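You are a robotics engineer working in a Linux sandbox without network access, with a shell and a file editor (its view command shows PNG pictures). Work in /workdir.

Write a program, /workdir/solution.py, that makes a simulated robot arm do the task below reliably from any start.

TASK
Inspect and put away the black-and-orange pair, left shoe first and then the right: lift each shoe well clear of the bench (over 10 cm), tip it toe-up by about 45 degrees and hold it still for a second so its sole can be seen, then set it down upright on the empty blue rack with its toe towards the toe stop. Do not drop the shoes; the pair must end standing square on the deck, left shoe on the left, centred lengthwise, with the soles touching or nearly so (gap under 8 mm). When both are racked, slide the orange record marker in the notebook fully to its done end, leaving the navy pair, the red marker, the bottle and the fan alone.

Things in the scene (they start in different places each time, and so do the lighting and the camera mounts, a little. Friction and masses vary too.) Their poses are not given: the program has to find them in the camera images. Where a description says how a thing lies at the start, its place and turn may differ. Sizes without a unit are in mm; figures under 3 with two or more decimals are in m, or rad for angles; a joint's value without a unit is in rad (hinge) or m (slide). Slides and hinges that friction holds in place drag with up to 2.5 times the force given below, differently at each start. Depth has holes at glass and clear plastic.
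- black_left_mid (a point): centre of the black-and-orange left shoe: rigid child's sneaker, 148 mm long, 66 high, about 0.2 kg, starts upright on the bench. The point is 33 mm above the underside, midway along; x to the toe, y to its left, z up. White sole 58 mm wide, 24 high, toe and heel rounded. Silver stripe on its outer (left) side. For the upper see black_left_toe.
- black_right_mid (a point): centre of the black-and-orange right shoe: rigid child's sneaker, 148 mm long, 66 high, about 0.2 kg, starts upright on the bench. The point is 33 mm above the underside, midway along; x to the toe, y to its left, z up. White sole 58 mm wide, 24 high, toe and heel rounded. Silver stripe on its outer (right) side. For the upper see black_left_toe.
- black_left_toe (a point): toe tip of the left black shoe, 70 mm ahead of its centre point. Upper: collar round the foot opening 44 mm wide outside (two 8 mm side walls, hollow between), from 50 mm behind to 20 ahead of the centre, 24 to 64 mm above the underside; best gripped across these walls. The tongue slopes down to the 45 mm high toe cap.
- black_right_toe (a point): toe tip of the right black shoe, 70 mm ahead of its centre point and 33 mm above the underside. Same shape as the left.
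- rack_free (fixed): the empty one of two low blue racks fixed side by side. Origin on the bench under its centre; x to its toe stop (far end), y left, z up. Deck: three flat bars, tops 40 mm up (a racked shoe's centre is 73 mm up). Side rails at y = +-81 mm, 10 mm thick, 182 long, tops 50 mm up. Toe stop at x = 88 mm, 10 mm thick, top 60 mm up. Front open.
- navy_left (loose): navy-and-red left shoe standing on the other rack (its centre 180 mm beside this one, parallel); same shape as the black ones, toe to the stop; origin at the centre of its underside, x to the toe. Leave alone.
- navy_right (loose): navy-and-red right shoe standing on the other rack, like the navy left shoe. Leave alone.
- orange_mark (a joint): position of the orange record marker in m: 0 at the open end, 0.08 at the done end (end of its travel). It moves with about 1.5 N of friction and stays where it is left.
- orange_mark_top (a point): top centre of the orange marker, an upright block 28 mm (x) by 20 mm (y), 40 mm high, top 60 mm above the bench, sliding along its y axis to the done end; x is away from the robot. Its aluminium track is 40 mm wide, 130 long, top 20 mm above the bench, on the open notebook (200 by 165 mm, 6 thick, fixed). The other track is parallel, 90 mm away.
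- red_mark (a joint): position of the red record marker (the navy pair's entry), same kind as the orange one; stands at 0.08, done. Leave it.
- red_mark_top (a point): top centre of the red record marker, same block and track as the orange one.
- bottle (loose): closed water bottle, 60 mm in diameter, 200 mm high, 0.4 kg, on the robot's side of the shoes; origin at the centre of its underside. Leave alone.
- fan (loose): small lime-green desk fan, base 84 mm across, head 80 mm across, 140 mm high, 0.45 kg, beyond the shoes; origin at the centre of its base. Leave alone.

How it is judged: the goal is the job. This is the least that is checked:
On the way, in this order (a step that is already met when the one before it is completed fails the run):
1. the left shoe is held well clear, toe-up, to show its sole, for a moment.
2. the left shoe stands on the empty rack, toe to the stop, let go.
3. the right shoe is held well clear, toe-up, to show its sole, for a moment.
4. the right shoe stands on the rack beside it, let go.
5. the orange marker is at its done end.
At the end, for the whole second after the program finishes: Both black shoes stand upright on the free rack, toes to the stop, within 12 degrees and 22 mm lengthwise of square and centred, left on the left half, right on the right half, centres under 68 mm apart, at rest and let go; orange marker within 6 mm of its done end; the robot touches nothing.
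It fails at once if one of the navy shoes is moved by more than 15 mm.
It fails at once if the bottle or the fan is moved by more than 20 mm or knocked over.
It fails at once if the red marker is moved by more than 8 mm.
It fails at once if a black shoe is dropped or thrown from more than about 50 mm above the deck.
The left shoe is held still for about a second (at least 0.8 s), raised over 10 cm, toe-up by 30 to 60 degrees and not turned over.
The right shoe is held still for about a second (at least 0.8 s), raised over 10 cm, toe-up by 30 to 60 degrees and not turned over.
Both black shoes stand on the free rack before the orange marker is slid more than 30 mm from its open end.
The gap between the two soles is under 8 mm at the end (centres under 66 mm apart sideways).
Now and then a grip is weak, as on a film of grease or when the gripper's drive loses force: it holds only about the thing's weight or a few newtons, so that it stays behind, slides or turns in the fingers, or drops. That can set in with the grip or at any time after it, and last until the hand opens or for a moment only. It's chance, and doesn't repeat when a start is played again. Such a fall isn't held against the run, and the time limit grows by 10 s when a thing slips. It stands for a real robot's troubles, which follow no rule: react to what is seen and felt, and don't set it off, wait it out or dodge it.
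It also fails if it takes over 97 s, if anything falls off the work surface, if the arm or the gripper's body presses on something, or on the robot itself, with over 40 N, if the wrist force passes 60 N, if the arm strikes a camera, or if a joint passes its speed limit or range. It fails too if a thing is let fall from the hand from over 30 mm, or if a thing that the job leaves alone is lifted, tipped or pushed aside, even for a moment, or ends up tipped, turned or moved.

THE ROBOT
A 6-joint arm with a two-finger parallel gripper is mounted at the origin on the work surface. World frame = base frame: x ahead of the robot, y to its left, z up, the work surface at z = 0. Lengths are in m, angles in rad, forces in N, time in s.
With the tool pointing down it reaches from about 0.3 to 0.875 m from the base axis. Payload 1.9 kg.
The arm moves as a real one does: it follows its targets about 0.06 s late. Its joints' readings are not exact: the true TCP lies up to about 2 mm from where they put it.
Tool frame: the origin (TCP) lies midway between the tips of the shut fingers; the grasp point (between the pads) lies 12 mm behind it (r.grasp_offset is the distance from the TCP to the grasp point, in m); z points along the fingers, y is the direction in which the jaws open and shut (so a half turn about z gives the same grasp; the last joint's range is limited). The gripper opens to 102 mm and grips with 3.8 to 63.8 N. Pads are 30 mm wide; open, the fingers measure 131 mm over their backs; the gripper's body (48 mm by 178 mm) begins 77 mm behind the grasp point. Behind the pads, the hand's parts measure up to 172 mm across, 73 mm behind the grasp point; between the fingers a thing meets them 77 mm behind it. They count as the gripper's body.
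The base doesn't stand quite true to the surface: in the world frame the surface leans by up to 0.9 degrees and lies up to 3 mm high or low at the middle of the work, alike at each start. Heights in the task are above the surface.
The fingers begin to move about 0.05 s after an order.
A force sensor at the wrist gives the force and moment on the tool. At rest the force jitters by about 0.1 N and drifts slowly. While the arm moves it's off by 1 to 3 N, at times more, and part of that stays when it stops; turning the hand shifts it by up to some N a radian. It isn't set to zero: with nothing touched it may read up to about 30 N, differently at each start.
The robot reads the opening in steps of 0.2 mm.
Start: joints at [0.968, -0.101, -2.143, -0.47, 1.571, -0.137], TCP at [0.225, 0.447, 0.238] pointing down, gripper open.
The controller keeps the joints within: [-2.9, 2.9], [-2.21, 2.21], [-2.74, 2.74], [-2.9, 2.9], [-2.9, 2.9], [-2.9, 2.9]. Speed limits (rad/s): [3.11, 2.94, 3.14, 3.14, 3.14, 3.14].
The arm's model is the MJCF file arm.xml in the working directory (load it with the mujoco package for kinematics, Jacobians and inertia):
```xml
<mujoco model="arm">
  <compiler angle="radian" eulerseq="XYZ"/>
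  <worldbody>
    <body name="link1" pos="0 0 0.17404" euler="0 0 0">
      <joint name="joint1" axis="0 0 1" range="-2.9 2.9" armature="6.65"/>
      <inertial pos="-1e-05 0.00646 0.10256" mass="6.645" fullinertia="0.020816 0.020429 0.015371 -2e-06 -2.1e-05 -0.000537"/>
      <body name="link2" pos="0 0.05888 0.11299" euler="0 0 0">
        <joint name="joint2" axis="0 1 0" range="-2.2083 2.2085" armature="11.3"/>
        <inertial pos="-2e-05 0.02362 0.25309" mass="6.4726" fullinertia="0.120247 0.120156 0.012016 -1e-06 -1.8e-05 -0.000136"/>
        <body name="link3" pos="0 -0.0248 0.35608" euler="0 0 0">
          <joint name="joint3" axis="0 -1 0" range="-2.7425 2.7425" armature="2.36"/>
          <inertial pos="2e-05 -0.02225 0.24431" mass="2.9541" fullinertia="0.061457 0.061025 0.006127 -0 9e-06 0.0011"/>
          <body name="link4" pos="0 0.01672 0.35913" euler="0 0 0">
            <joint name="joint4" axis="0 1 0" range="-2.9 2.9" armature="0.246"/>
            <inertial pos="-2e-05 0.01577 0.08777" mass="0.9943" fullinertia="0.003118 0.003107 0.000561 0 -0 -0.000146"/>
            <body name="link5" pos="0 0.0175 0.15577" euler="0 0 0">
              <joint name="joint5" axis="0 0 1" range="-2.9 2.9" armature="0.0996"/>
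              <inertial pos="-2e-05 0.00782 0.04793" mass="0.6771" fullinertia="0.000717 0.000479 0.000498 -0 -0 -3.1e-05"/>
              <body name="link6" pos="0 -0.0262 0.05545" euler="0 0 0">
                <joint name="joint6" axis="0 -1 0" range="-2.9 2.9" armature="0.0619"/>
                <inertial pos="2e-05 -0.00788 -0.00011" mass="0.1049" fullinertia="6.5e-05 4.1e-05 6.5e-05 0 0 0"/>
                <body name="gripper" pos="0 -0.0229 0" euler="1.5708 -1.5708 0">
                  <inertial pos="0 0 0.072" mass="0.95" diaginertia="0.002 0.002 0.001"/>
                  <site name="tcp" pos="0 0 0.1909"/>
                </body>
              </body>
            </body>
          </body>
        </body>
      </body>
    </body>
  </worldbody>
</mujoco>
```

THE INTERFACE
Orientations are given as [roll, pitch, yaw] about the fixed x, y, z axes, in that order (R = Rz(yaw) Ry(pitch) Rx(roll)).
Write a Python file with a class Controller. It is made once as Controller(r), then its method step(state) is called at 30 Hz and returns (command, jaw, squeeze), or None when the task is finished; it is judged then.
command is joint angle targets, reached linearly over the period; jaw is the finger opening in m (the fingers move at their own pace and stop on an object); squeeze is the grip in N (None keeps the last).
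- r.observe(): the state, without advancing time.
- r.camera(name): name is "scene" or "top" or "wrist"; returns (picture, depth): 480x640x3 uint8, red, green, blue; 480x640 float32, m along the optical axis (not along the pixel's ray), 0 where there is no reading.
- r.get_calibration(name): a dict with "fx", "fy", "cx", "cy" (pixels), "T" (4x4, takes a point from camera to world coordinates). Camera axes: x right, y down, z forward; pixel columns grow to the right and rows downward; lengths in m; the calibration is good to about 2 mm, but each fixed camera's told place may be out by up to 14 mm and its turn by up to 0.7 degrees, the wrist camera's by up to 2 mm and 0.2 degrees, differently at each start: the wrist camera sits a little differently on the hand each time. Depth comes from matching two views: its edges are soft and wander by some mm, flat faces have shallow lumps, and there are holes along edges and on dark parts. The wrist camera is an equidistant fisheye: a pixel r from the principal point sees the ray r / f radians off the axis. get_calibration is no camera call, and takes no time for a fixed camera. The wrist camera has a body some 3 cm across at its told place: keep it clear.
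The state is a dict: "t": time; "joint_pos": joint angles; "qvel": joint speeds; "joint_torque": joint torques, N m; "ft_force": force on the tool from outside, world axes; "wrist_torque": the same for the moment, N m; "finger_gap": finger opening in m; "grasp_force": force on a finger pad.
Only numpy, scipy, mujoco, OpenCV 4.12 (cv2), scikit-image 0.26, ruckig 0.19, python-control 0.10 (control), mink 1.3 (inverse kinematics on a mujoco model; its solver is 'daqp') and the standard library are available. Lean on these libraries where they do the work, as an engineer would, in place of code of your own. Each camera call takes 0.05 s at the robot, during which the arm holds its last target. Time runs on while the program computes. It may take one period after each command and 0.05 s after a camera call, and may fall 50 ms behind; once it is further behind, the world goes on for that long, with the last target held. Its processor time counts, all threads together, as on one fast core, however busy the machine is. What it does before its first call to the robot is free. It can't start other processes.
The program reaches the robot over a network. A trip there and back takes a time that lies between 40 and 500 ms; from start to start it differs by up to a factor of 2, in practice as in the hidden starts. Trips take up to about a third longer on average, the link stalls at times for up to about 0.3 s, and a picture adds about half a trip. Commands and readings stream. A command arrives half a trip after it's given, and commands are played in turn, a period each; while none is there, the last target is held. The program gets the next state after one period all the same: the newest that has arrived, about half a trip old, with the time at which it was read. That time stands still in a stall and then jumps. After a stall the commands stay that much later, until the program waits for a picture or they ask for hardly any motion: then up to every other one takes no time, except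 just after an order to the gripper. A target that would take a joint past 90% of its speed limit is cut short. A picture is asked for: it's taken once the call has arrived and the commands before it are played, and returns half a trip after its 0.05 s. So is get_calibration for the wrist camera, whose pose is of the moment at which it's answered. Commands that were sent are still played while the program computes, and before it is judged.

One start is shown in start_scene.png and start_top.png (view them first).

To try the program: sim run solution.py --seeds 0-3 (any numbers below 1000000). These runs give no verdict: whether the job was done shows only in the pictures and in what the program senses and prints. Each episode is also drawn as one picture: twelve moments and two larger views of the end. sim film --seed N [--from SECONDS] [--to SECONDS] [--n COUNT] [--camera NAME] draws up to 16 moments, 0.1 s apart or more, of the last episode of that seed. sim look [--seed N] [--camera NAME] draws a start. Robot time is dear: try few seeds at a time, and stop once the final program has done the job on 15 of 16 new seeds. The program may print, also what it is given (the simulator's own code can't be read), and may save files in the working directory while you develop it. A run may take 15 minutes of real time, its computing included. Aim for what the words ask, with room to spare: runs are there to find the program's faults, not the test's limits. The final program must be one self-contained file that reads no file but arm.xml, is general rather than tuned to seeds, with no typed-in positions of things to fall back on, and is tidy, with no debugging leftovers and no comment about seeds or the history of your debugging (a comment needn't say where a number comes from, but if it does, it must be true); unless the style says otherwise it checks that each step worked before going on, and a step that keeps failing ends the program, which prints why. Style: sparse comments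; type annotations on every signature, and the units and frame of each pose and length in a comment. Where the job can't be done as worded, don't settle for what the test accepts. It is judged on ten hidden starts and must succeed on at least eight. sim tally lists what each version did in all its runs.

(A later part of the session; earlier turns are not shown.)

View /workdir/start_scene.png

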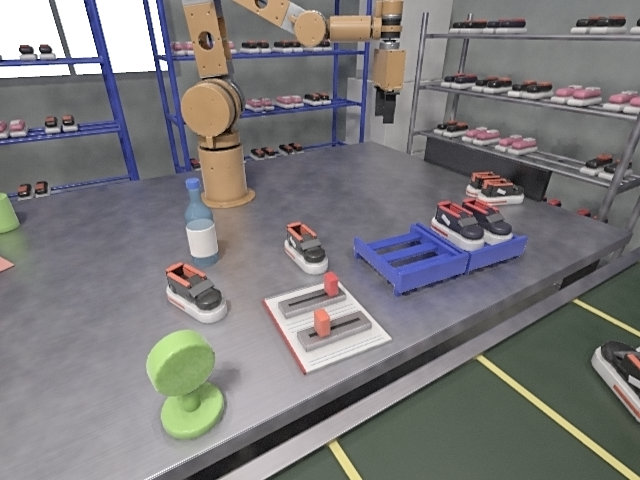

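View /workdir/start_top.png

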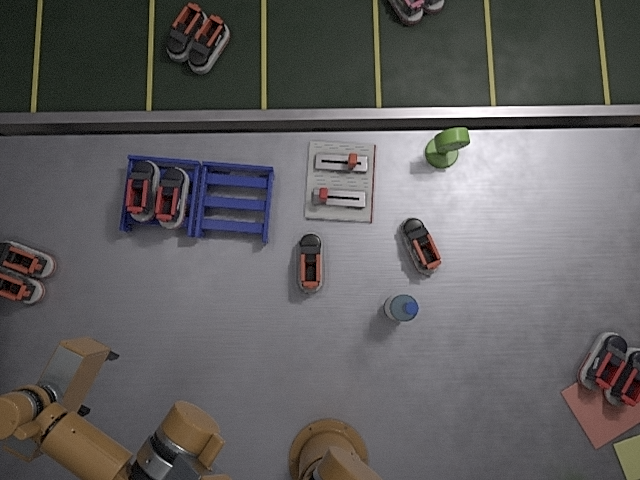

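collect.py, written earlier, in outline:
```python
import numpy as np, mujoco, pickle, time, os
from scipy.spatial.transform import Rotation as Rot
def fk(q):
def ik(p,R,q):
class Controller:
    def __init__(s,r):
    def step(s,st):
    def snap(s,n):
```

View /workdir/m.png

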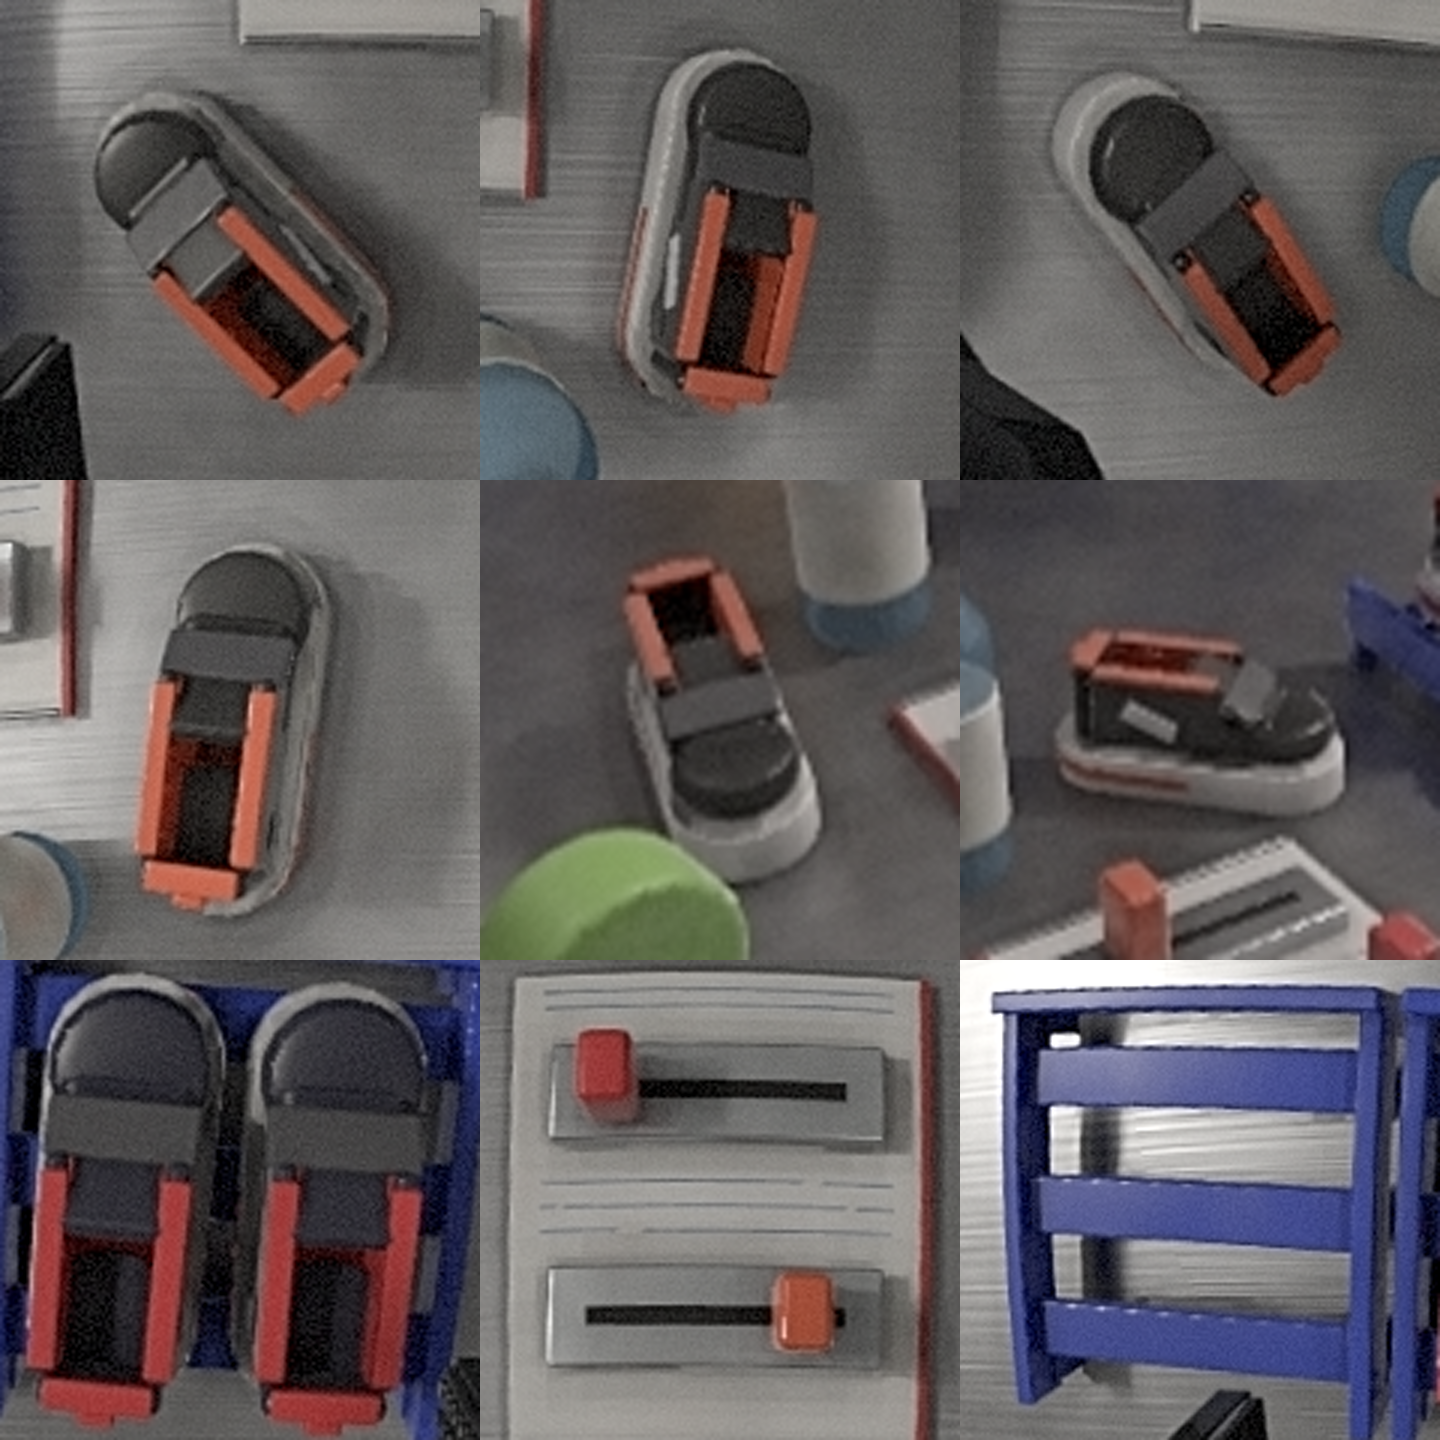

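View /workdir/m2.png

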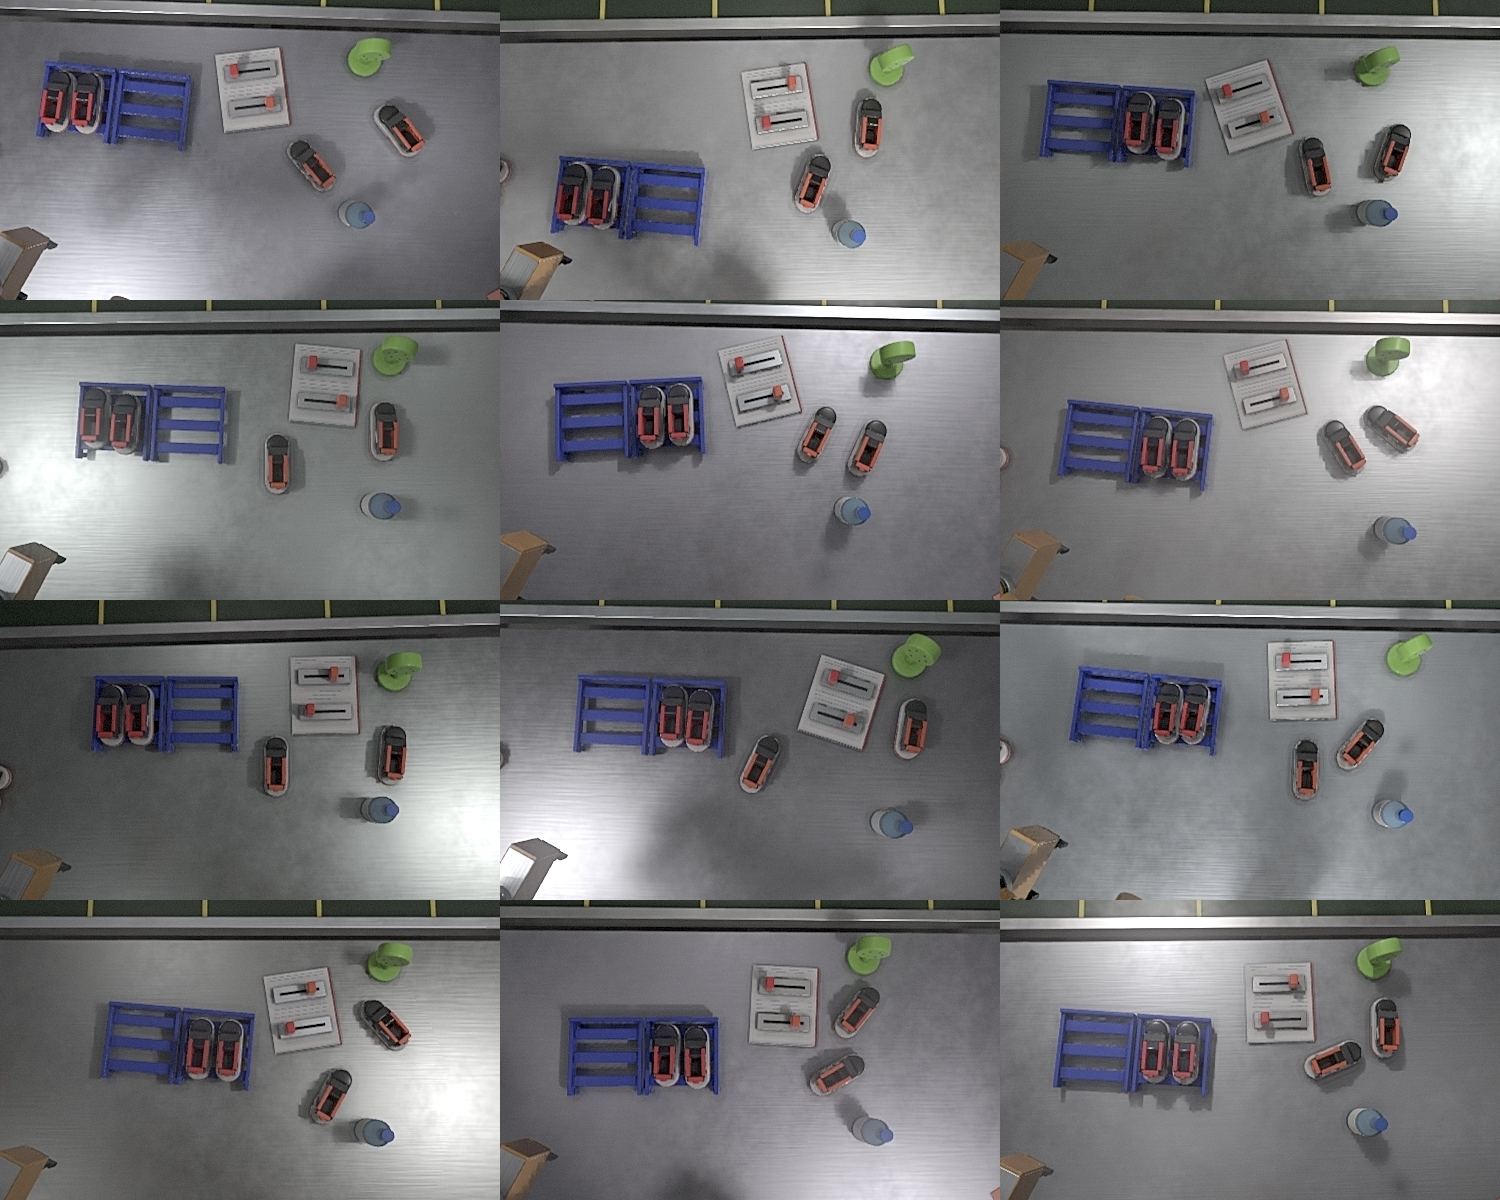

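```bash
cd /workdir; cat > v3.py <<'E'
import pickle,glob,cv2,numpy as np
import matplotlib
E
python v3.py; cat > v3.py <<'E'
import pickle,glob,cv2,numpy as np
np.set_printoptions(precision=4,suppress=True,linewidth=200)
D=pickle.load(open(sorted(glob.glob('data/c_*'))[-1],'rb'))
def cloud(i):
    n,a,b,c,o=D[i]
    v,u=np.mgrid[:480,:640]; x=(u-c['cx'])/c['fx']; y=(v-c['cy'])/c['fy']
    if n=='wrist':
        r=np.hypot(x,y)+1e-9; k=np.tan(r)/r; x=x*k;y=y*k
    P=np.dstack([x*b,y*b,b])@c['T'][:3,:3].T+c['T'][:3,3]
    ok=b>0;P=P[ok];C=a[ok]
    m=(abs(P[:,2])<.025)&(P[:,0]>.2)&(P[:,0]<.8)&(abs(P[:,1])<.6)
    for t in (.01,.005,.003,.003):
        A=np.c_[P[:,:2],np.ones(len(P))];w=np.linalg.lstsq(A[m],P[m,2],rcond=None)[0]; m=(abs(A@w-P[:,2])<t)&(P[:,0]>.2)&(P[:,0]<.8)&(abs(P[:,1])<.6)
    print(n,w,w@[.55,0,1],np.std((A@w-P[:,2])[m])); P[:,2]-=A@w
    return P,C
def plot(P,C,c,yaw,S=4000,ax=(0,1),sel=None):
    Q=P-[*c,0]; Q[:,:2]=Q[:,:2]@np.array([[np.cos(yaw),-np.sin(yaw)],[np.sin(yaw),np.cos(yaw)]])
    m=(abs(Q[:,0])<.11)&(abs(Q[:,1])<.11)&(Q[:,2]>.004)&(Q[:,2]<.21)
    if sel: m&=sel(Q)
    im=np.full((500 if ax==(0,1) else 330,900,3),255,'u1');H=im.shape[0]
    o=(450,250 if ax==(0,1) else 320)
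    for k in range(-11,12):
        cv2.line(im,(o[0]+k*40,0),(o[0]+k*40,H),(200,200,200) if k else (0,200,0));cv2.line(im,(0,o[1]+k*40),(900,o[1]+k*40),(200,200,200) if k else (0,200,0))
    for q,cc in zip(Q[m],C[m]): cv2.circle(im,(int(o[0]+q[ax[0]]*S),int(o[1]-q[ax[1]]*S)),2,[int(x) for x in cc[::-1]],-1)
    return im
cl=[cloud(i) for i in range(6)]
P=np.vstack([cl[4][0],cl[5][0]]);C=np.vstack([cl[4][1],cl[5][1]])
m=(P[:,2]>.012)&(np.hypot(P[:,0]-.55,P[:,1]+.15)<.1)&(P[:,1]<-.11)&(P[:,2]<.08)
rc=cv2.minAreaRect(P[m,:2].astype('f4'));print(rc)
c=rc[0];yaw=np.radians(rc[2]-90 if rc[1][0]<rc[1][1] else rc[2])
a=np.vstack([plot(P,C,c,yaw),plot(P,C,c,yaw,ax=(0,2),sel=lambda Q:abs(Q[:,1])<.006)])
b=np.vstack([plot(P,C,c,yaw,ax=(0,2),sel=lambda Q:(Q[:,1]>.014)&(Q[:,1]<.035)),plot(P,C,c,yaw,ax=(1,2),sel=lambda Q:abs(Q[:,0]+.025)<.01),np.zeros((170,900,3),'u1')])
cv2.imwrite('m.png',np.hstack([a,b]))
for i in (0,1,4,5):
    P,C=cl[i]; h=cv2.cvtColor(C[None],cv2.COLOR_RGB2HSV)[0]
    m=(P[:,2]>.17)&(P[:,2]<.22)&(P[:,0]>.3)&(P[:,0]<.7)&(abs(P[:,1])<.3)&(h[:,1]>100)&(abs(h[:,0]-110.)<15); print('cap',m.sum(),P[m].mean(0),np.ptp(P[m],axis=0),np.median(h[m],0))
# fingers in the tool frame
n,a,b,c,o=D[5]
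import collect
p,R=collect.fk(o['joint_pos'])
v,u=np.mgrid[:480,:640]; x=(u-c['cx'])/c['fx']; y=(v-c['cy'])/c['fy'];r=np.hypot(x,y)+1e-9; k=np.tan(r)/r; x=x*k;y=y*k
P=np.dstack([x*b,y*b,b])@c['T'][:3,:3].T+c['T'][:3,3]; Q=(P[(b>0)&(b<.22)]-p)@R
for z in np.arange(0.005,-.1,-.005):
    m=(abs(Q[:,2]-z)<.0025)&(Q[:,1]>0)&(Q[:,1]<.1)&(abs(Q[:,0])<.04)
    if m.sum()>5: print(round(z,3),np.percentile(Q[m,1],[2,98]),np.percentile(Q[m,0],[2,98]))
E
python v3.py
```

View /workdir/m.png

```text
top [-0.0059 -0.0012  0.0125] 0.009269138683632584 0.0016336544656070406
scene [-0.0107  0.0067 -0.0004] -0.006263428628371409 0.001368757031964548
wrist [-0.0081 -0.0034  0.0014] -0.003035807593553515 0.0009211172492925997
wrist [-0.0086 -0.0052  0.002 ] -0.0027591629394263994 0.0009544781870613364
wrist [-0.0084 -0.0055  0.0013] -0.003335008301967606 0.000968907974672169
wrist [-0.0083 -0.0058  0.0011] -0.003510178227910474 0.0009520690054288627
((0.5245513916015625, -0.17516601085662842), (0.09451238065958023, 0.15430541336536407), 75.68518829345703)
cap 101 [ 0.4734 -0.0666  0.1963] [0.0245 0.0267 0.0301] [113. 136. 115.]
cap 77 [ 0.4614 -0.0656  0.1947] [0.0532 0.0167 0.0189] [114. 116.  87.]
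cap 484 [ 0.4637 -0.0625  0.1997] [0.0426 0.014  0.0457] [113. 134.  93.]
cap 688 [ 0.4622 -0.0722  0.1981] [0.0269 0.0339 0.0167] [113. 115. 154.]
0.005 [0.0517 0.0676] [-0.0344  0.0114]
0.0 [0.051  0.0726] [-0.0174  0.0134]
-0.005 [0.0503 0.0647] [-0.0144  0.0136]
-0.01 [0.05   0.0635] [-0.0203  0.0137]
-0.015 [0.05   0.0677] [-0.0144  0.014 ]
-0.02 [0.05   0.0618] [-0.0168  0.0133]
-0.025 [0.0504 0.0611] [-0.0137  0.013 ]
-0.03 [0.0529 0.0661] [-0.0196  0.0134]
-0.035 [0.0532 0.064 ] [-0.0156  0.0134]
-0.04 [0.0545 0.0658] [-0.0147  0.0135]
-0.045 [0.0554 0.0656] [-0.0122  0.0133]
-0.05 [0.0552 0.0692] [-0.0089  0.0135]
-0.055 [0.0442 0.0768] [-0.007   0.0138]
-0.06 [0.0469 0.0679] [-0.0026  0.014 ]
-0.065 [0.0475 0.0777] [0.0015 0.0136]
-0.07 [0.0363 0.0932] [0.0031 0.0137]
-0.075 [0.0218 0.0928] [0.007  0.0153]
-0.08 [0.0244 0.0888] [0.0109 0.0172]
-0.085 [0.0081 0.0846] [0.0136 0.0177]
-0.09 [0.0027 0.0912] [0.0166 0.0204]
-0.095 [0.0016 0.0849] [0.0201 0.0225]
```

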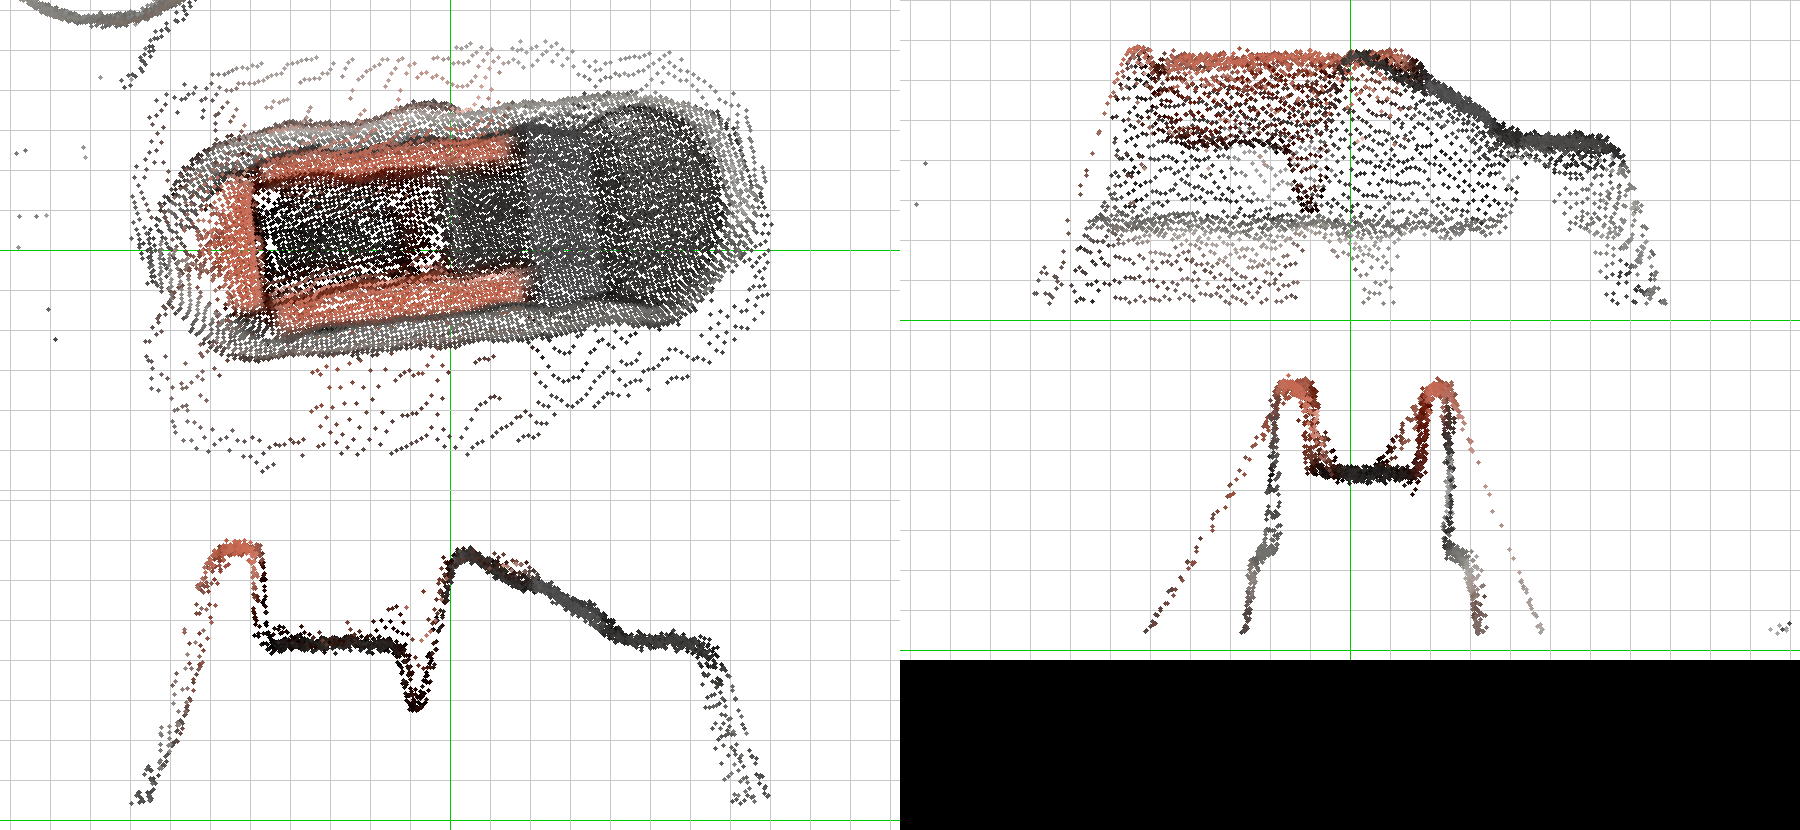

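```bash
cd /workdir; cat > p1.py <<'E'
"""Inspect a pair of shoes, rack them, and slide the record marker to done.

Lengths are in m, angles in rad, forces in N. Frames:
  bench  the world frame, leant and shifted so that the work surface is z = 0
  hand   origin at the TCP, x towards the wrist camera, y along the jaws, z away from the fingertips
  shoe   origin at the centre of the underside, x to the toe, y left, z up
  rack   origin on the bench under the free rack's centre, x to the toe stop, y left, z up
  book   origin on the bench between the two tracks, y towards the done end, z up
A Pose is a 4x4 matrix, in the bench frame unless stated; a Waypoint is the hand's
[x, y, z, roll, pitch, yaw] in the bench frame.
"""
from __future__ import annotations

from dataclasses import dataclass, field
from itertools import product
from typing import Any, Callable, Generator, Optional, Sequence

import cv2
import mink
import mujoco
import numpy as np
from scipy import ndimage
from scipy.optimize import least_squares
from scipy.spatial.transform import Rotation

Array = np.ndarray
Pose = np.ndarray
Waypoint = np.ndarray
Shape = Callable[[Array], Array]  # points in the thing's frame -> signed distance, m
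Command = tuple[Array, float, float]  # joint targets, jaw opening, squeeze
Steps = Generator[Command, None, Any]

#CONST

class Failure(Exception):
    """The job cannot go on."""


class Slip(Exception):
    """The shoe is no longer held as it was gripped."""


# ---------------------------------------------------------------- geometry

def pose_of(x: float = 0.0, y: float = 0.0, z: float = 0.0,
            roll: float = 0.0, pitch: float = 0.0, yaw: float = 0.0) -> Pose:
    pose = np.eye(4)
    pose[:3, :3] = Rotation.from_euler("xyz", [roll, pitch, yaw]).as_matrix()
    pose[:3, 3] = x, y, z
    return pose


def coordinates(pose: Pose) -> Array:
    """[x, y, z, roll, pitch, yaw] in the pose's parent frame."""
    return np.r_[pose[:3, 3], Rotation.from_matrix(pose[:3, :3]).as_euler("xyz")]


def wrap(angle: float) -> float:
    return (angle + np.pi) % (2 * np.pi) - np.pi


def waypoint(hand: Pose) -> Waypoint:
    """The yaw is unwrapped about the arm's bearing, as the last joint needs it."""
    point = coordinates(hand)
    bearing = np.arctan2(point[1], point[0])
    point[5] = bearing + wrap(point[5] - bearing)
    return point


def at_height(point: Waypoint, z: float) -> Waypoint:
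    return np.r_[point[:2], z, point[3:]]


def from_frame(pose: Pose, points: Array) -> Array:
    return points @ pose[:3, :3].T + pose[:3, 3]


def to_frame(pose: Pose, points: Array) -> Array:
    return (points - pose[:3, 3]) @ pose[:3, :3]


def heading(pose: Pose) -> float:
    return float(np.arctan2(pose[1, 0], pose[0, 0]))


def grid(*axes: Sequence[float]) -> Array:
    return np.array(list(product(*axes)))


def box(p: Array, low: Sequence[float], high: Sequence[float]) -> Array:
    excess = np.maximum(np.subtract(low, p), p - np.asarray(high))
    return np.linalg.norm(np.maximum(excess, 0), axis=-1) + np.minimum(excess.max(-1), 0)


def prism(p: Array, radius: float, top: float, x0: float = 0.0, x1: float = 0.0) -> Array:
    """Upright cylinder from z = 0 to top, stretched from x0 to x1."""
    side = np.hypot(p[..., 0] - np.clip(p[..., 0], x0, x1), p[..., 1]) - radius
    cap = np.abs(p[..., 2] - top / 2) - top / 2
    return np.hypot(np.maximum(side, 0), np.maximum(cap, 0)) + np.minimum(np.maximum(side, cap), 0)


def mirrored(p: Array, axis: int) -> Array:
    p = p.copy()
    p[..., axis] = np.abs(p[..., axis])
    return p


def tabulate(shape: Shape, low: Sequence[float], high: Sequence[float], step: float) -> Shape:
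    """A fast, interpolated copy of a shape inside the given bounds (m, its own frame)."""
    axes = [np.arange(a, b + step, step) for a, b in zip(low, high)]
    table = shape(np.stack(np.meshgrid(*axes, indexing="ij"), -1))
    return lambda p: ndimage.map_coordinates(table, ((p - low) / step).T, order=1, mode="nearest")


def shoe_solid(p: Array) -> Array:
    p = mirrored(p, 1)
    tongue = to_frame(pose_of(0.002, 0, 0.066, pitch=0.5), p)
    return np.min([prism(p, 0.029, 0.024, -0.045, 0.045),
                   prism(p, 0.025, 0.045, 0.045, 0.045),
                   box(p, (-0.05, -0.022, 0.01), (0.045, 0.022, 0.044)),
                   box(p, (-0.05, 0.014, 0.01), (0.02, 0.022, 0.065)),
                   box(p, (-0.059, -0.018, 0.01), (-0.049, 0.018, 0.067)),
                   box(tongue, (0, -0.014, -0.014), (0.046, 0.014, 0)),
                   box(tongue, (0.022, -0.023, -0.014), (0.042, 0.023, 0.001))], axis=0)


def rack_solid(p: Array) -> Array:
    p = mirrored(p, 1)
    bars = [box(p, (x - 0.015, -0.08, 0.032), (x + 0.015, 0.08, DECK)) for x in (-0.056, 0.0, 0.056)]
    return np.min(bars + [box(p, (-0.091, 0.076, 0), (0.091, 0.086, 0.05)),
                          box(p, (0.083, -0.086, 0.03), (0.093, 0.086, 0.06))], axis=0)


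def tracks_solid(p: Array) -> Array:
    return box(mirrored(p, 0), (0.025, -0.065, -0.02), (0.065, 0.065, 0.02))


def fit(shape: Shape, points: Array, guess: Pose, free: Sequence[int],
        scales: Sequence[float] = (0.005, 0.0015)) -> tuple[Pose, float]:
    """Lay a shape onto points, moving the free ones of its own [x, y, z, rx, ry, rz].

    Returns the pose, in the points' frame, and the share of points within 3 mm of the surface.
    """
    if len(points) < 30:
        return guess, 0.0
    local = to_frame(guess, points[::len(points) // 700 + 1])
    unit = np.array([1, 1, 1, 20, 20, 20])[list(free)]

    def shift(values: Array) -> Pose:
        twist, pose = np.zeros(6), np.eye(4)
        twist[list(free)] = values * unit
        pose[:3, :3], pose[:3, 3] = cv2.Rodrigues(twist[3:])[0], twist[:3]
        return pose

    def residuals(values: Array) -> Array:
        return shape(to_frame(shift(values), local))

    best = np.zeros(len(free))
    for scale in scales:
        best = least_squares(residuals, best, loss="cauchy", f_scale=scale, x_scale=0.005,
                             ftol=1e-3, max_nfev=20).x
    return guess @ shift(best), float(np.mean(np.abs(residuals(best)) < 0.003))


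SHOE = tabulate(shoe_solid, (-0.12, -0.075, -0.045), (0.12, 0.075, 0.111), 0.0015)
PLANAR, SPATIAL = (0, 1, 5), (0, 1, 2, 3, 4, 5)


# ---------------------------------------------------------------- perception

class Lens:
    def __init__(self, calibration: dict[str, Any], fisheye: bool, stride: int) -> None:
        self.focal = np.array([calibration["fx"], calibration["fy"]])
        self.centre = np.array([calibration["cx"], calibration["cy"]])
        self.fisheye, self.stride = fisheye, stride
        rows, columns = np.mgrid[:480:stride, :640:stride]
        flat = (np.dstack([columns, rows]) - self.centre) / self.focal
        if fisheye:
            angle = np.linalg.norm(flat, axis=2, keepdims=True) + 1e-9
            flat = flat * np.tan(angle) / angle
        self.rays = np.dstack([flat, np.ones(rows.shape)]).astype(np.float32)

    def pixels(self, points: Array) -> Array:
        """Column and row of points in the camera frame."""
        flat = points[..., :2] / points[..., 2:]
        if self.fisheye:
            slope = np.linalg.norm(flat, axis=-1, keepdims=True) + 1e-9
            flat = flat * np.arctan(slope) / slope
        return flat * self.focal + self.centre


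class View:
    """A picture and its point cloud, in the frame in which the camera's pose is given."""

    def __init__(self, picture: Array, depth: Array, lens: Lens, camera: Pose) -> None:
        self.picture, self.depth, self.lens, self.camera = picture, depth, lens, camera.copy()
        k = lens.stride
        z = depth[::k, ::k]
        cloud = lens.rays * z[..., None]
        # Soft depth edges hang in the air along the ray, so steep slopes are dropped.
        distance = np.linalg.norm(cloud, axis=2)
        slope = np.hypot(*np.gradient(distance)) * lens.focal[0] / k
        good = (z > 0) & (slope < 2.8 * distance)
        self.points = from_frame(camera, cloud[good])
        self.hsv = cv2.cvtColor(cv2.blur(picture, (3, 3)), cv2.COLOR_RGB2HSV)[::k, ::k][good].astype(int)

    def surface(self) -> Pose:
        """The work surface, as a frame right over or under the origin."""
        p = self.points[::11]
        p = p[(np.abs(p[:, 2]) < 0.035) & (np.hypot(p[:, 0], p[:, 1]) < REACH - 0.05)]
        if len(p) < 200:
            raise Failure("the work surface is not in view")
        terms = np.c_[p[:, :2], np.ones(len(p))]
        plane = np.array([0, 0, np.median(p[:, 2])])
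        for band in (0.015, 0.008, 0.004, 0.003, 0.0025):
            near = np.abs(terms @ plane - p[:, 2]) < band
            plane = np.linalg.lstsq(terms[near], p[near, 2], rcond=None)[0]
        return pose_of(z=plane[2], roll=plane[1], pitch=-plane[0])

    def levelled(self) -> View:
        """Turn the view about the camera and shift it up or down to put the surface at z = 0."""
        fix = np.linalg.inv(self.surface())
        fix[:2, 3] += self.camera[:2, 3] - (fix @ self.camera)[:2, 3]
        self.points, self.camera = from_frame(fix, self.points), fix @ self.camera
        return self

    def coloured(self, hue: int, spread: int, saturation: int = 90) -> Array:
        off = np.abs((self.hsv[:, 0] - hue + 90) % 180 - 90)
        return (off <= spread) & (self.hsv[:, 1] > saturation) & (self.hsv[:, 2] > 25)

    def between(self, low: float, high: float) -> Array:
        return (self.points[:, 2] > low) & (self.points[:, 2] < high)

    def near(self, centre: Array, radius: float) -> Array:
        return np.hypot(self.points[:, 0] - centre[0], self.points[:, 1] - centre[1]) < radius


def clusters(points: Array, cell: float = 0.005) -> list[Array]:
    """Indices of the groups of points that hang together seen from above, largest first."""
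    if len(points) == 0:
        return []
    cells = tuple(((points[:, :2] - points[:, :2].min(0)) / cell).astype(int).T)
    occupied = np.zeros([c.max() + 1 for c in cells], bool)
    occupied[cells] = True
    labels, count = ndimage.label(occupied, np.ones((3, 3)))
    return sorted((np.flatnonzero(labels[cells] == i + 1) for i in range(count)), key=len, reverse=True)


def outline(points: Array) -> tuple[Array, float, float, float]:
    """Centre (x, y), length, width and long-side heading of the rectangle round the points."""
    centre, (a, b), degrees = cv2.minAreaRect(points[:, :2].astype(np.float32))
    return np.array(centre), max(a, b), min(a, b), np.radians(degrees + (90 if b > a else 0))


def find_racks(view: View) -> tuple[Pose, Pose]:
    """The free rack and the taken one, from a view of the whole bench."""
    points = view.points[view.coloured(*BLUE) & view.between(0.025, 0.07) & view.near(np.zeros(2), 1.05)]
    groups = clusters(points, 0.01)
    if not groups or len(groups[0]) < 500:
        raise Failure("the racks are not in view")
    points = points[groups[0]]
    centre, _, _, along = outline(points)
    halves = [centre + s * RACK_PITCH / 2 * np.array([np.cos(along), np.sin(along)]) for s in (-1, 1)]
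    free, taken = sorted(halves, key=lambda c: np.sum(view.near(c, 0.07) & view.between(0.07, 0.12)))
    points = points[np.abs(to_frame(pose_of(*free, yaw=along), points)[:, 0]) < 0.09]
    rack = max((fit(rack_solid, points, pose_of(*free, yaw=along + turn), PLANAR)
                for turn in (-np.pi / 2, np.pi / 2)), key=lambda result: result[1])[0]
    side = np.sign(to_frame(rack, np.r_[taken, 0])[1])
    return rack, rack @ pose_of(y=side * RACK_PITCH)


def refine_rack(view: View, rack: Pose) -> Pose:
    points = view.points[view.coloured(*BLUE) & view.between(0.02, 0.07)]
    for margin in (0.03, 0.006):
        inside = box(to_frame(rack, points), (-0.091, -0.083, 0), (0.093, 0.083, 0.06)) < margin
        rack, share = fit(rack_solid, points[inside], rack, PLANAR)
    if share < 0.6:
        raise Failure("the free rack does not look as described")
    return rack


def find_markers(view: View) -> Optional[tuple[Array, Array]]:
    """Top centres of the orange and the red marker: two small blocks a track apart."""
    chosen = view.coloured(*WARM) & view.between(0.045, 0.07) & view.near(np.zeros(2), REACH + 0.05)
    points, hues = view.points[chosen], (view.hsv[chosen, 0] + 90) % 180
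    blocks = []
    for group in clusters(points):
        top = group[points[group, 2] > np.percentile(points[group, 2], 80) - 0.004]
        if len(group) < 15 or outline(points[group])[1] > 0.042:
            continue
        centre = np.r_[outline(points[top])[0], MARKER_TOP]
        around = view.near(centre, 0.04) & ~view.near(centre, 0.028)
        if np.mean(view.points[around, 2] < 0.03) > 0.7:
            blocks.append((np.median(hues[group]), centre))
    pairs = [(a[0] - b[0], a[1], b[1]) for a, b in product(blocks, blocks)
             if a[0] > b[0] and 0.08 < np.linalg.norm(a[1] - b[1]) < 0.135]
    return max(pairs, key=lambda pair: pair[0])[1:] if pairs else None


def find_book(view: View, orange: Array, red: Array) -> Pose:
    """The book frame, while the orange marker is still short of its done end."""
    points = view.points[view.between(0.014, 0.026) & view.near((orange + red) / 2, 0.1) & (view.hsv[:, 1] < 90)]
    span = red - orange
    skew = np.arcsin(min(1.0, TRACK_PITCH / np.linalg.norm(span)))
    results = []
    for side in (-1, 1):
        yaw = np.arctan2(span[1], span[0]) + side * skew - np.pi / 2
        guess = pose_of(*red[:2], yaw=yaw) @ pose_of(-side * TRACK_PITCH / 2, -TRAVEL / 2)
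        results.append((np.mean(tracks_solid(to_frame(guess, points)) < 0.005), guess))
    return refine_book(view, max(results, key=lambda result: result[0])[1])


def refine_book(view: View, book: Pose) -> Pose:
    """Centre and turn the book frame on the outlines of the two tracks' tops."""
    points = view.points[view.between(0.016, 0.025) & view.near(book[:3, 3], 0.12)]
    local = to_frame(book, points)
    local = local[tracks_solid(local) < 0.01]
    tracks = [local[side * local[:, 0] > 0] for side in (-1, 1)]
    if min(map(len, tracks)) < 50:
        raise Failure("the markers' tracks are not in view")
    centre, _, _, turn = outline(np.vstack([track[clusters(track)[0]] for track in tracks]))
    return book @ pose_of(*centre, yaw=wrap(4 * turn) / 4)


def find_landmark(view: View, chosen: Array, name: str) -> Array:
    """Centre (x, y) of the largest group of chosen points within reach."""
    points = view.points[chosen & view.near(np.zeros(2), REACH + 0.1)]
    groups = clusters(points, 0.01)
    if not groups or len(groups[0]) < 15:
        raise Failure(f"the {name} is not in view")
    return outline(points[groups[0]])[0]


def match_shoe(points: Array, lies: Sequence[Pose], free: Sequence[int]) -> tuple[Pose, float]:
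    """Best fit to one shoe's points, over both headings and the given ways of lying."""
    centre, _, _, along = outline(points)
    results = [fit(SHOE, points[::len(points) // 250 + 1], pose_of(*centre, yaw=along + turn) @ lie, free, (0.004,))
               for lie, turn in product(lies, (0, np.pi))]
    return fit(SHOE, points, max(results, key=lambda result: result[1])[0], free)


def find_shoes(view: View, book: Pose) -> list[Pose]:
    """The two single shoes that stand on the bench nearest the notebook."""
    chosen = view.between(0.03, 0.08) & view.near(np.zeros(2), REACH) & ~view.coloured(*BLUE)
    points, warm = view.points[chosen], view.coloured(*WARM)[chosen]
    shoes = []
    for group in clusters(points, 0.004):
        if warm[group].sum() < 30:
            continue
        _, length, width, _ = outline(points[group])
        if 0.1 < length < 0.175 and width < 0.08:
            shoe, share = match_shoe(points[group], [np.eye(4)], PLANAR)
            if share > 0.45:
                shoes.append(shoe)
    if len(shoes) < 2:
        raise Failure(f"found {len(shoes)} black shoes on the bench instead of two")
    return sorted(shoes, key=lambda shoe: np.linalg.norm(shoe[:2, 3] - book[:2, 3]))[:2]


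def track_shoe(points: Array, guess: Pose, free: Sequence[int], margins: Sequence[float]) -> tuple[Pose, float]:
    """Refit a shoe to the points within each margin (m) in turn; pose in the points' frame."""
    points = points[np.linalg.norm(points - guess[:3, 3], axis=1) < 0.14]
    share = 0.0
    for margin in margins:
        inside = SHOE(to_frame(guess, points)) < margin
        guess, share = fit(SHOE, points[inside], guess, free, (margin / 4,))
        if inside.sum() < 300:
            return guess, 0.0
    return guess, share


def wall_patch(view: View, shoe: Pose) -> tuple[float, Optional[Array]]:
    """Which side wall faces the camera (+1 left), and its brightness on a 1 mm grid if well seen."""
    eye = to_frame(shoe, view.camera[:3, 3]) - (-0.015, 0, 0.044)
    side = np.sign(eye[1])
    x, z = np.meshgrid(np.arange(-0.05, 0.02, 0.001), np.arange(0.02, 0.068, 0.001))
    wall = to_frame(view.camera, from_frame(shoe, np.dstack([x, np.full(x.shape, side * 0.0225), z])))
    pixels = view.lens.pixels(wall).astype(np.float32)
    depth = cv2.remap(view.depth, pixels, None, cv2.INTER_NEAREST)
    inside = np.all((pixels > 0) & (pixels < (639, 479)))
    hidden = np.mean((depth > 0) & (depth < wall[..., 2] - 0.03)) > 0.05 or np.mean(depth == 0) > 0.5
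    if (abs(eye[1]) - 0.022) < 0.25 * np.linalg.norm(eye) or hidden or not inside:
        return side, None
    return side, cv2.remap(view.picture, pixels, None, cv2.INTER_LINEAR).min(axis=2).astype(np.float32)

E
cat > const.py <<'E'
REACH = 0.85
DECK = 0.04
RACK_PITCH=.18
TRACK_PITCH=.09
TRAVEL=.08
MARKER_TOP=.06
BLUE, GREEN, WARM = (117, 12), (45, 15), (3, 14)
E
cat > t1.py <<'E'
import pickle,glob,time
exec(open('p1.py').read().replace('#CONST',open('const.py').read()).replace('from __future__ import annotations','').replace('-> View','-> "View"'))
np.set_printoptions(precision=4,suppress=True,linewidth=200)
D=pickle.load(open(sorted(glob.glob('data/c_*'))[-1],'rb'))
L={'top':Lens(D[0][3],False,1),'scene':Lens(D[1][3],False,1),'wrist':Lens(D[2][3],True,2)}
B=View(D[2][1],D[2][2],L['wrist'],D[2][3]['T']).surface()
t=time.process_time()
V=[View(a,b,L[n],np.linalg.inv(B)@c['T']).levelled() for n,a,b,c,o in D]
def T(s):
    global t; print('   time',s,round(time.process_time()-t,3)); t=time.process_time()
T('views')
rack,taken=find_racks(V[0]);print(coordinates(rack),coordinates(taken));T('rack')
r2=refine_rack(V[3],rack);print(coordinates(r2));T('rr')
mk=find_markers(V[0]);print(mk,find_markers(V[4]),find_markers(V[3]));T('mk')
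book=find_book(V[0],*mk);print(coordinates(book));b2=refine_book(V[4],book);print(coordinates(b2),to_frame(b2,np.array(find_markers(V[4]))));T('book')
print(find_landmark(V[0],V[0].coloured(*BLUE)&V[0].between(.17,.22),'b'),find_landmark(V[0],V[0].coloured(*GREEN)&V[0].between(.08,.16),'f'))
S=find_shoes(V[0],book);T('shoes');pp=[]
for s in S:
    print(coordinates(s))
    for i in (1,3,4,5):
        v=V[i]; s2,sh=track_shoe(v.points[v.between(.008,.09)],s,PLANAR,(.025,.008));s3,sh3=track_shoe(v.points[v.between(.008,.09)],s2,SPATIAL,(.008,))
        print(i,coordinates(s2),round(sh,2),coordinates(s3),round(sh3,2))
        side,p=wall_patch(v,s2)
        pp.append(np.zeros((48,70)) if p is None else p[::-1])
T('track')
cv2.imwrite('m2.png',cv2.resize(np.vstack([np.hstack(pp[:4]),np.hstack(pp[4:])])*2,None,fx=5,fy=5))
src=open('v3.py').read(); exec(src[src.index('def plot'):src.index('cl=[')])
def col(v): return cv2.cvtColor(v.hsv.astype('u1')[None],cv2.COLOR_HSV2RGB)[0]
a=plot(V[3].points,col(V[3]),r2[:2,3],heading(r2),ax=(0,2),sel=lambda Q:abs(Q[:,1])<.06)
b=plot(V[3].points,col(V[3]),r2[:2,3],heading(r2),ax=(1,2),sel=lambda Q:abs(Q[:,0])<.07)
c=plot(V[4].points,col(V[4]),b2[:2,3],heading(b2),ax=(1,2),sel=lambda Q:abs(Q[:,0])<.07)
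d=plot(V[4].points,col(V[4]),b2[:2,3],heading(b2),ax=(0,2),sel=lambda Q:abs(Q[:,1])<.07)
cv2.imwrite('m.png',np.vstack([np.hstack([a,b]),np.hstack([c,d])]))
E
OMP_NUM_THREADS=1 python t1.py
```

View /workdir/m.png

View /workdir/m2.png

```text
   time views 0.262
[ 0.5302  0.4389  0.      0.      0.     -0.1879] [ 0.4966  0.262   0.      0.      0.     -0.1879]
   time rack 0.135
[ 0.5093  0.4518  0.      0.      0.     -0.0687]
   time rr 0.105
(array([ 0.602 , -0.0389,  0.06  ]), array([0.6928, 0.0257, 0.06  ])) (array([ 0.5927, -0.0415,  0.06  ]), array([0.6803, 0.0286, 0.06  ])) (array([ 0.5918, -0.0397,  0.06  ]), array([0.6818, 0.028 , 0.06  ]))
   time mk 0.111
[ 0.6429 -0.0164  0.      0.      0.     -0.0052]
[ 0.6369 -0.011   0.      0.      0.     -0.0029] [[-0.0441 -0.0306  0.06  ]
 [ 0.0433  0.0397  0.06  ]]
   time book 0.045
[ 0.4665 -0.0654] [ 0.7166 -0.2608]
   time shoes 0.146
[ 0.5286 -0.1684  0.      0.      0.     -0.2159]
1 [ 0.5206 -0.1667  0.      0.      0.     -0.1695] 0.92 [ 0.5205 -0.163   0.0011  0.0875  0.023  -0.2105] 0.96
3 [ 0.5257 -0.169   0.      0.      0.     -0.1614] 0.92 [ 0.5261 -0.1699  0.0003 -0.0366 -0.0051 -0.1654] 0.92
4 [ 0.5279 -0.1693  0.      0.      0.     -0.1626] 0.98 [ 0.5274 -0.17    0.0003 -0.0203  0.0045 -0.1579] 0.98
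5 [ 0.5278 -0.1672  0.      0.      0.     -0.1369] 0.98 [ 0.5272 -0.1669  0.0003  0.0034  0.0094 -0.141 ] 0.99
[0.4658 0.0703 0.     0.     0.     0.6772]
1 [0.4539 0.0764 0.     0.     0.     0.7701] 0.94 [ 0.4547  0.0772 -0.0007  0.0015 -0.0357  0.7748] 0.95
3 [0.4597 0.0698 0.     0.     0.     0.7293] 0.98 [ 0.4594  0.0692  0.0006 -0.0032  0.0029  0.7352] 0.99
4 [0.4583 0.0722 0.     0.     0.     0.7603] 0.99 [ 0.4579  0.0718  0.0003 -0.0007  0.0073  0.7583] 0.99
5 [0.4573 0.0735 0.     0.     0.     0.7307] 0.98 [ 0.4569  0.0728  0.0004 -0.0107  0.0043  0.7308] 0.98
   time track 0.354
[ WARN:0@8.333] global loadsave.cpp:1063 imwrite_ Unsupported depth image for selected encoder is fallbacked to CV_8U.
```

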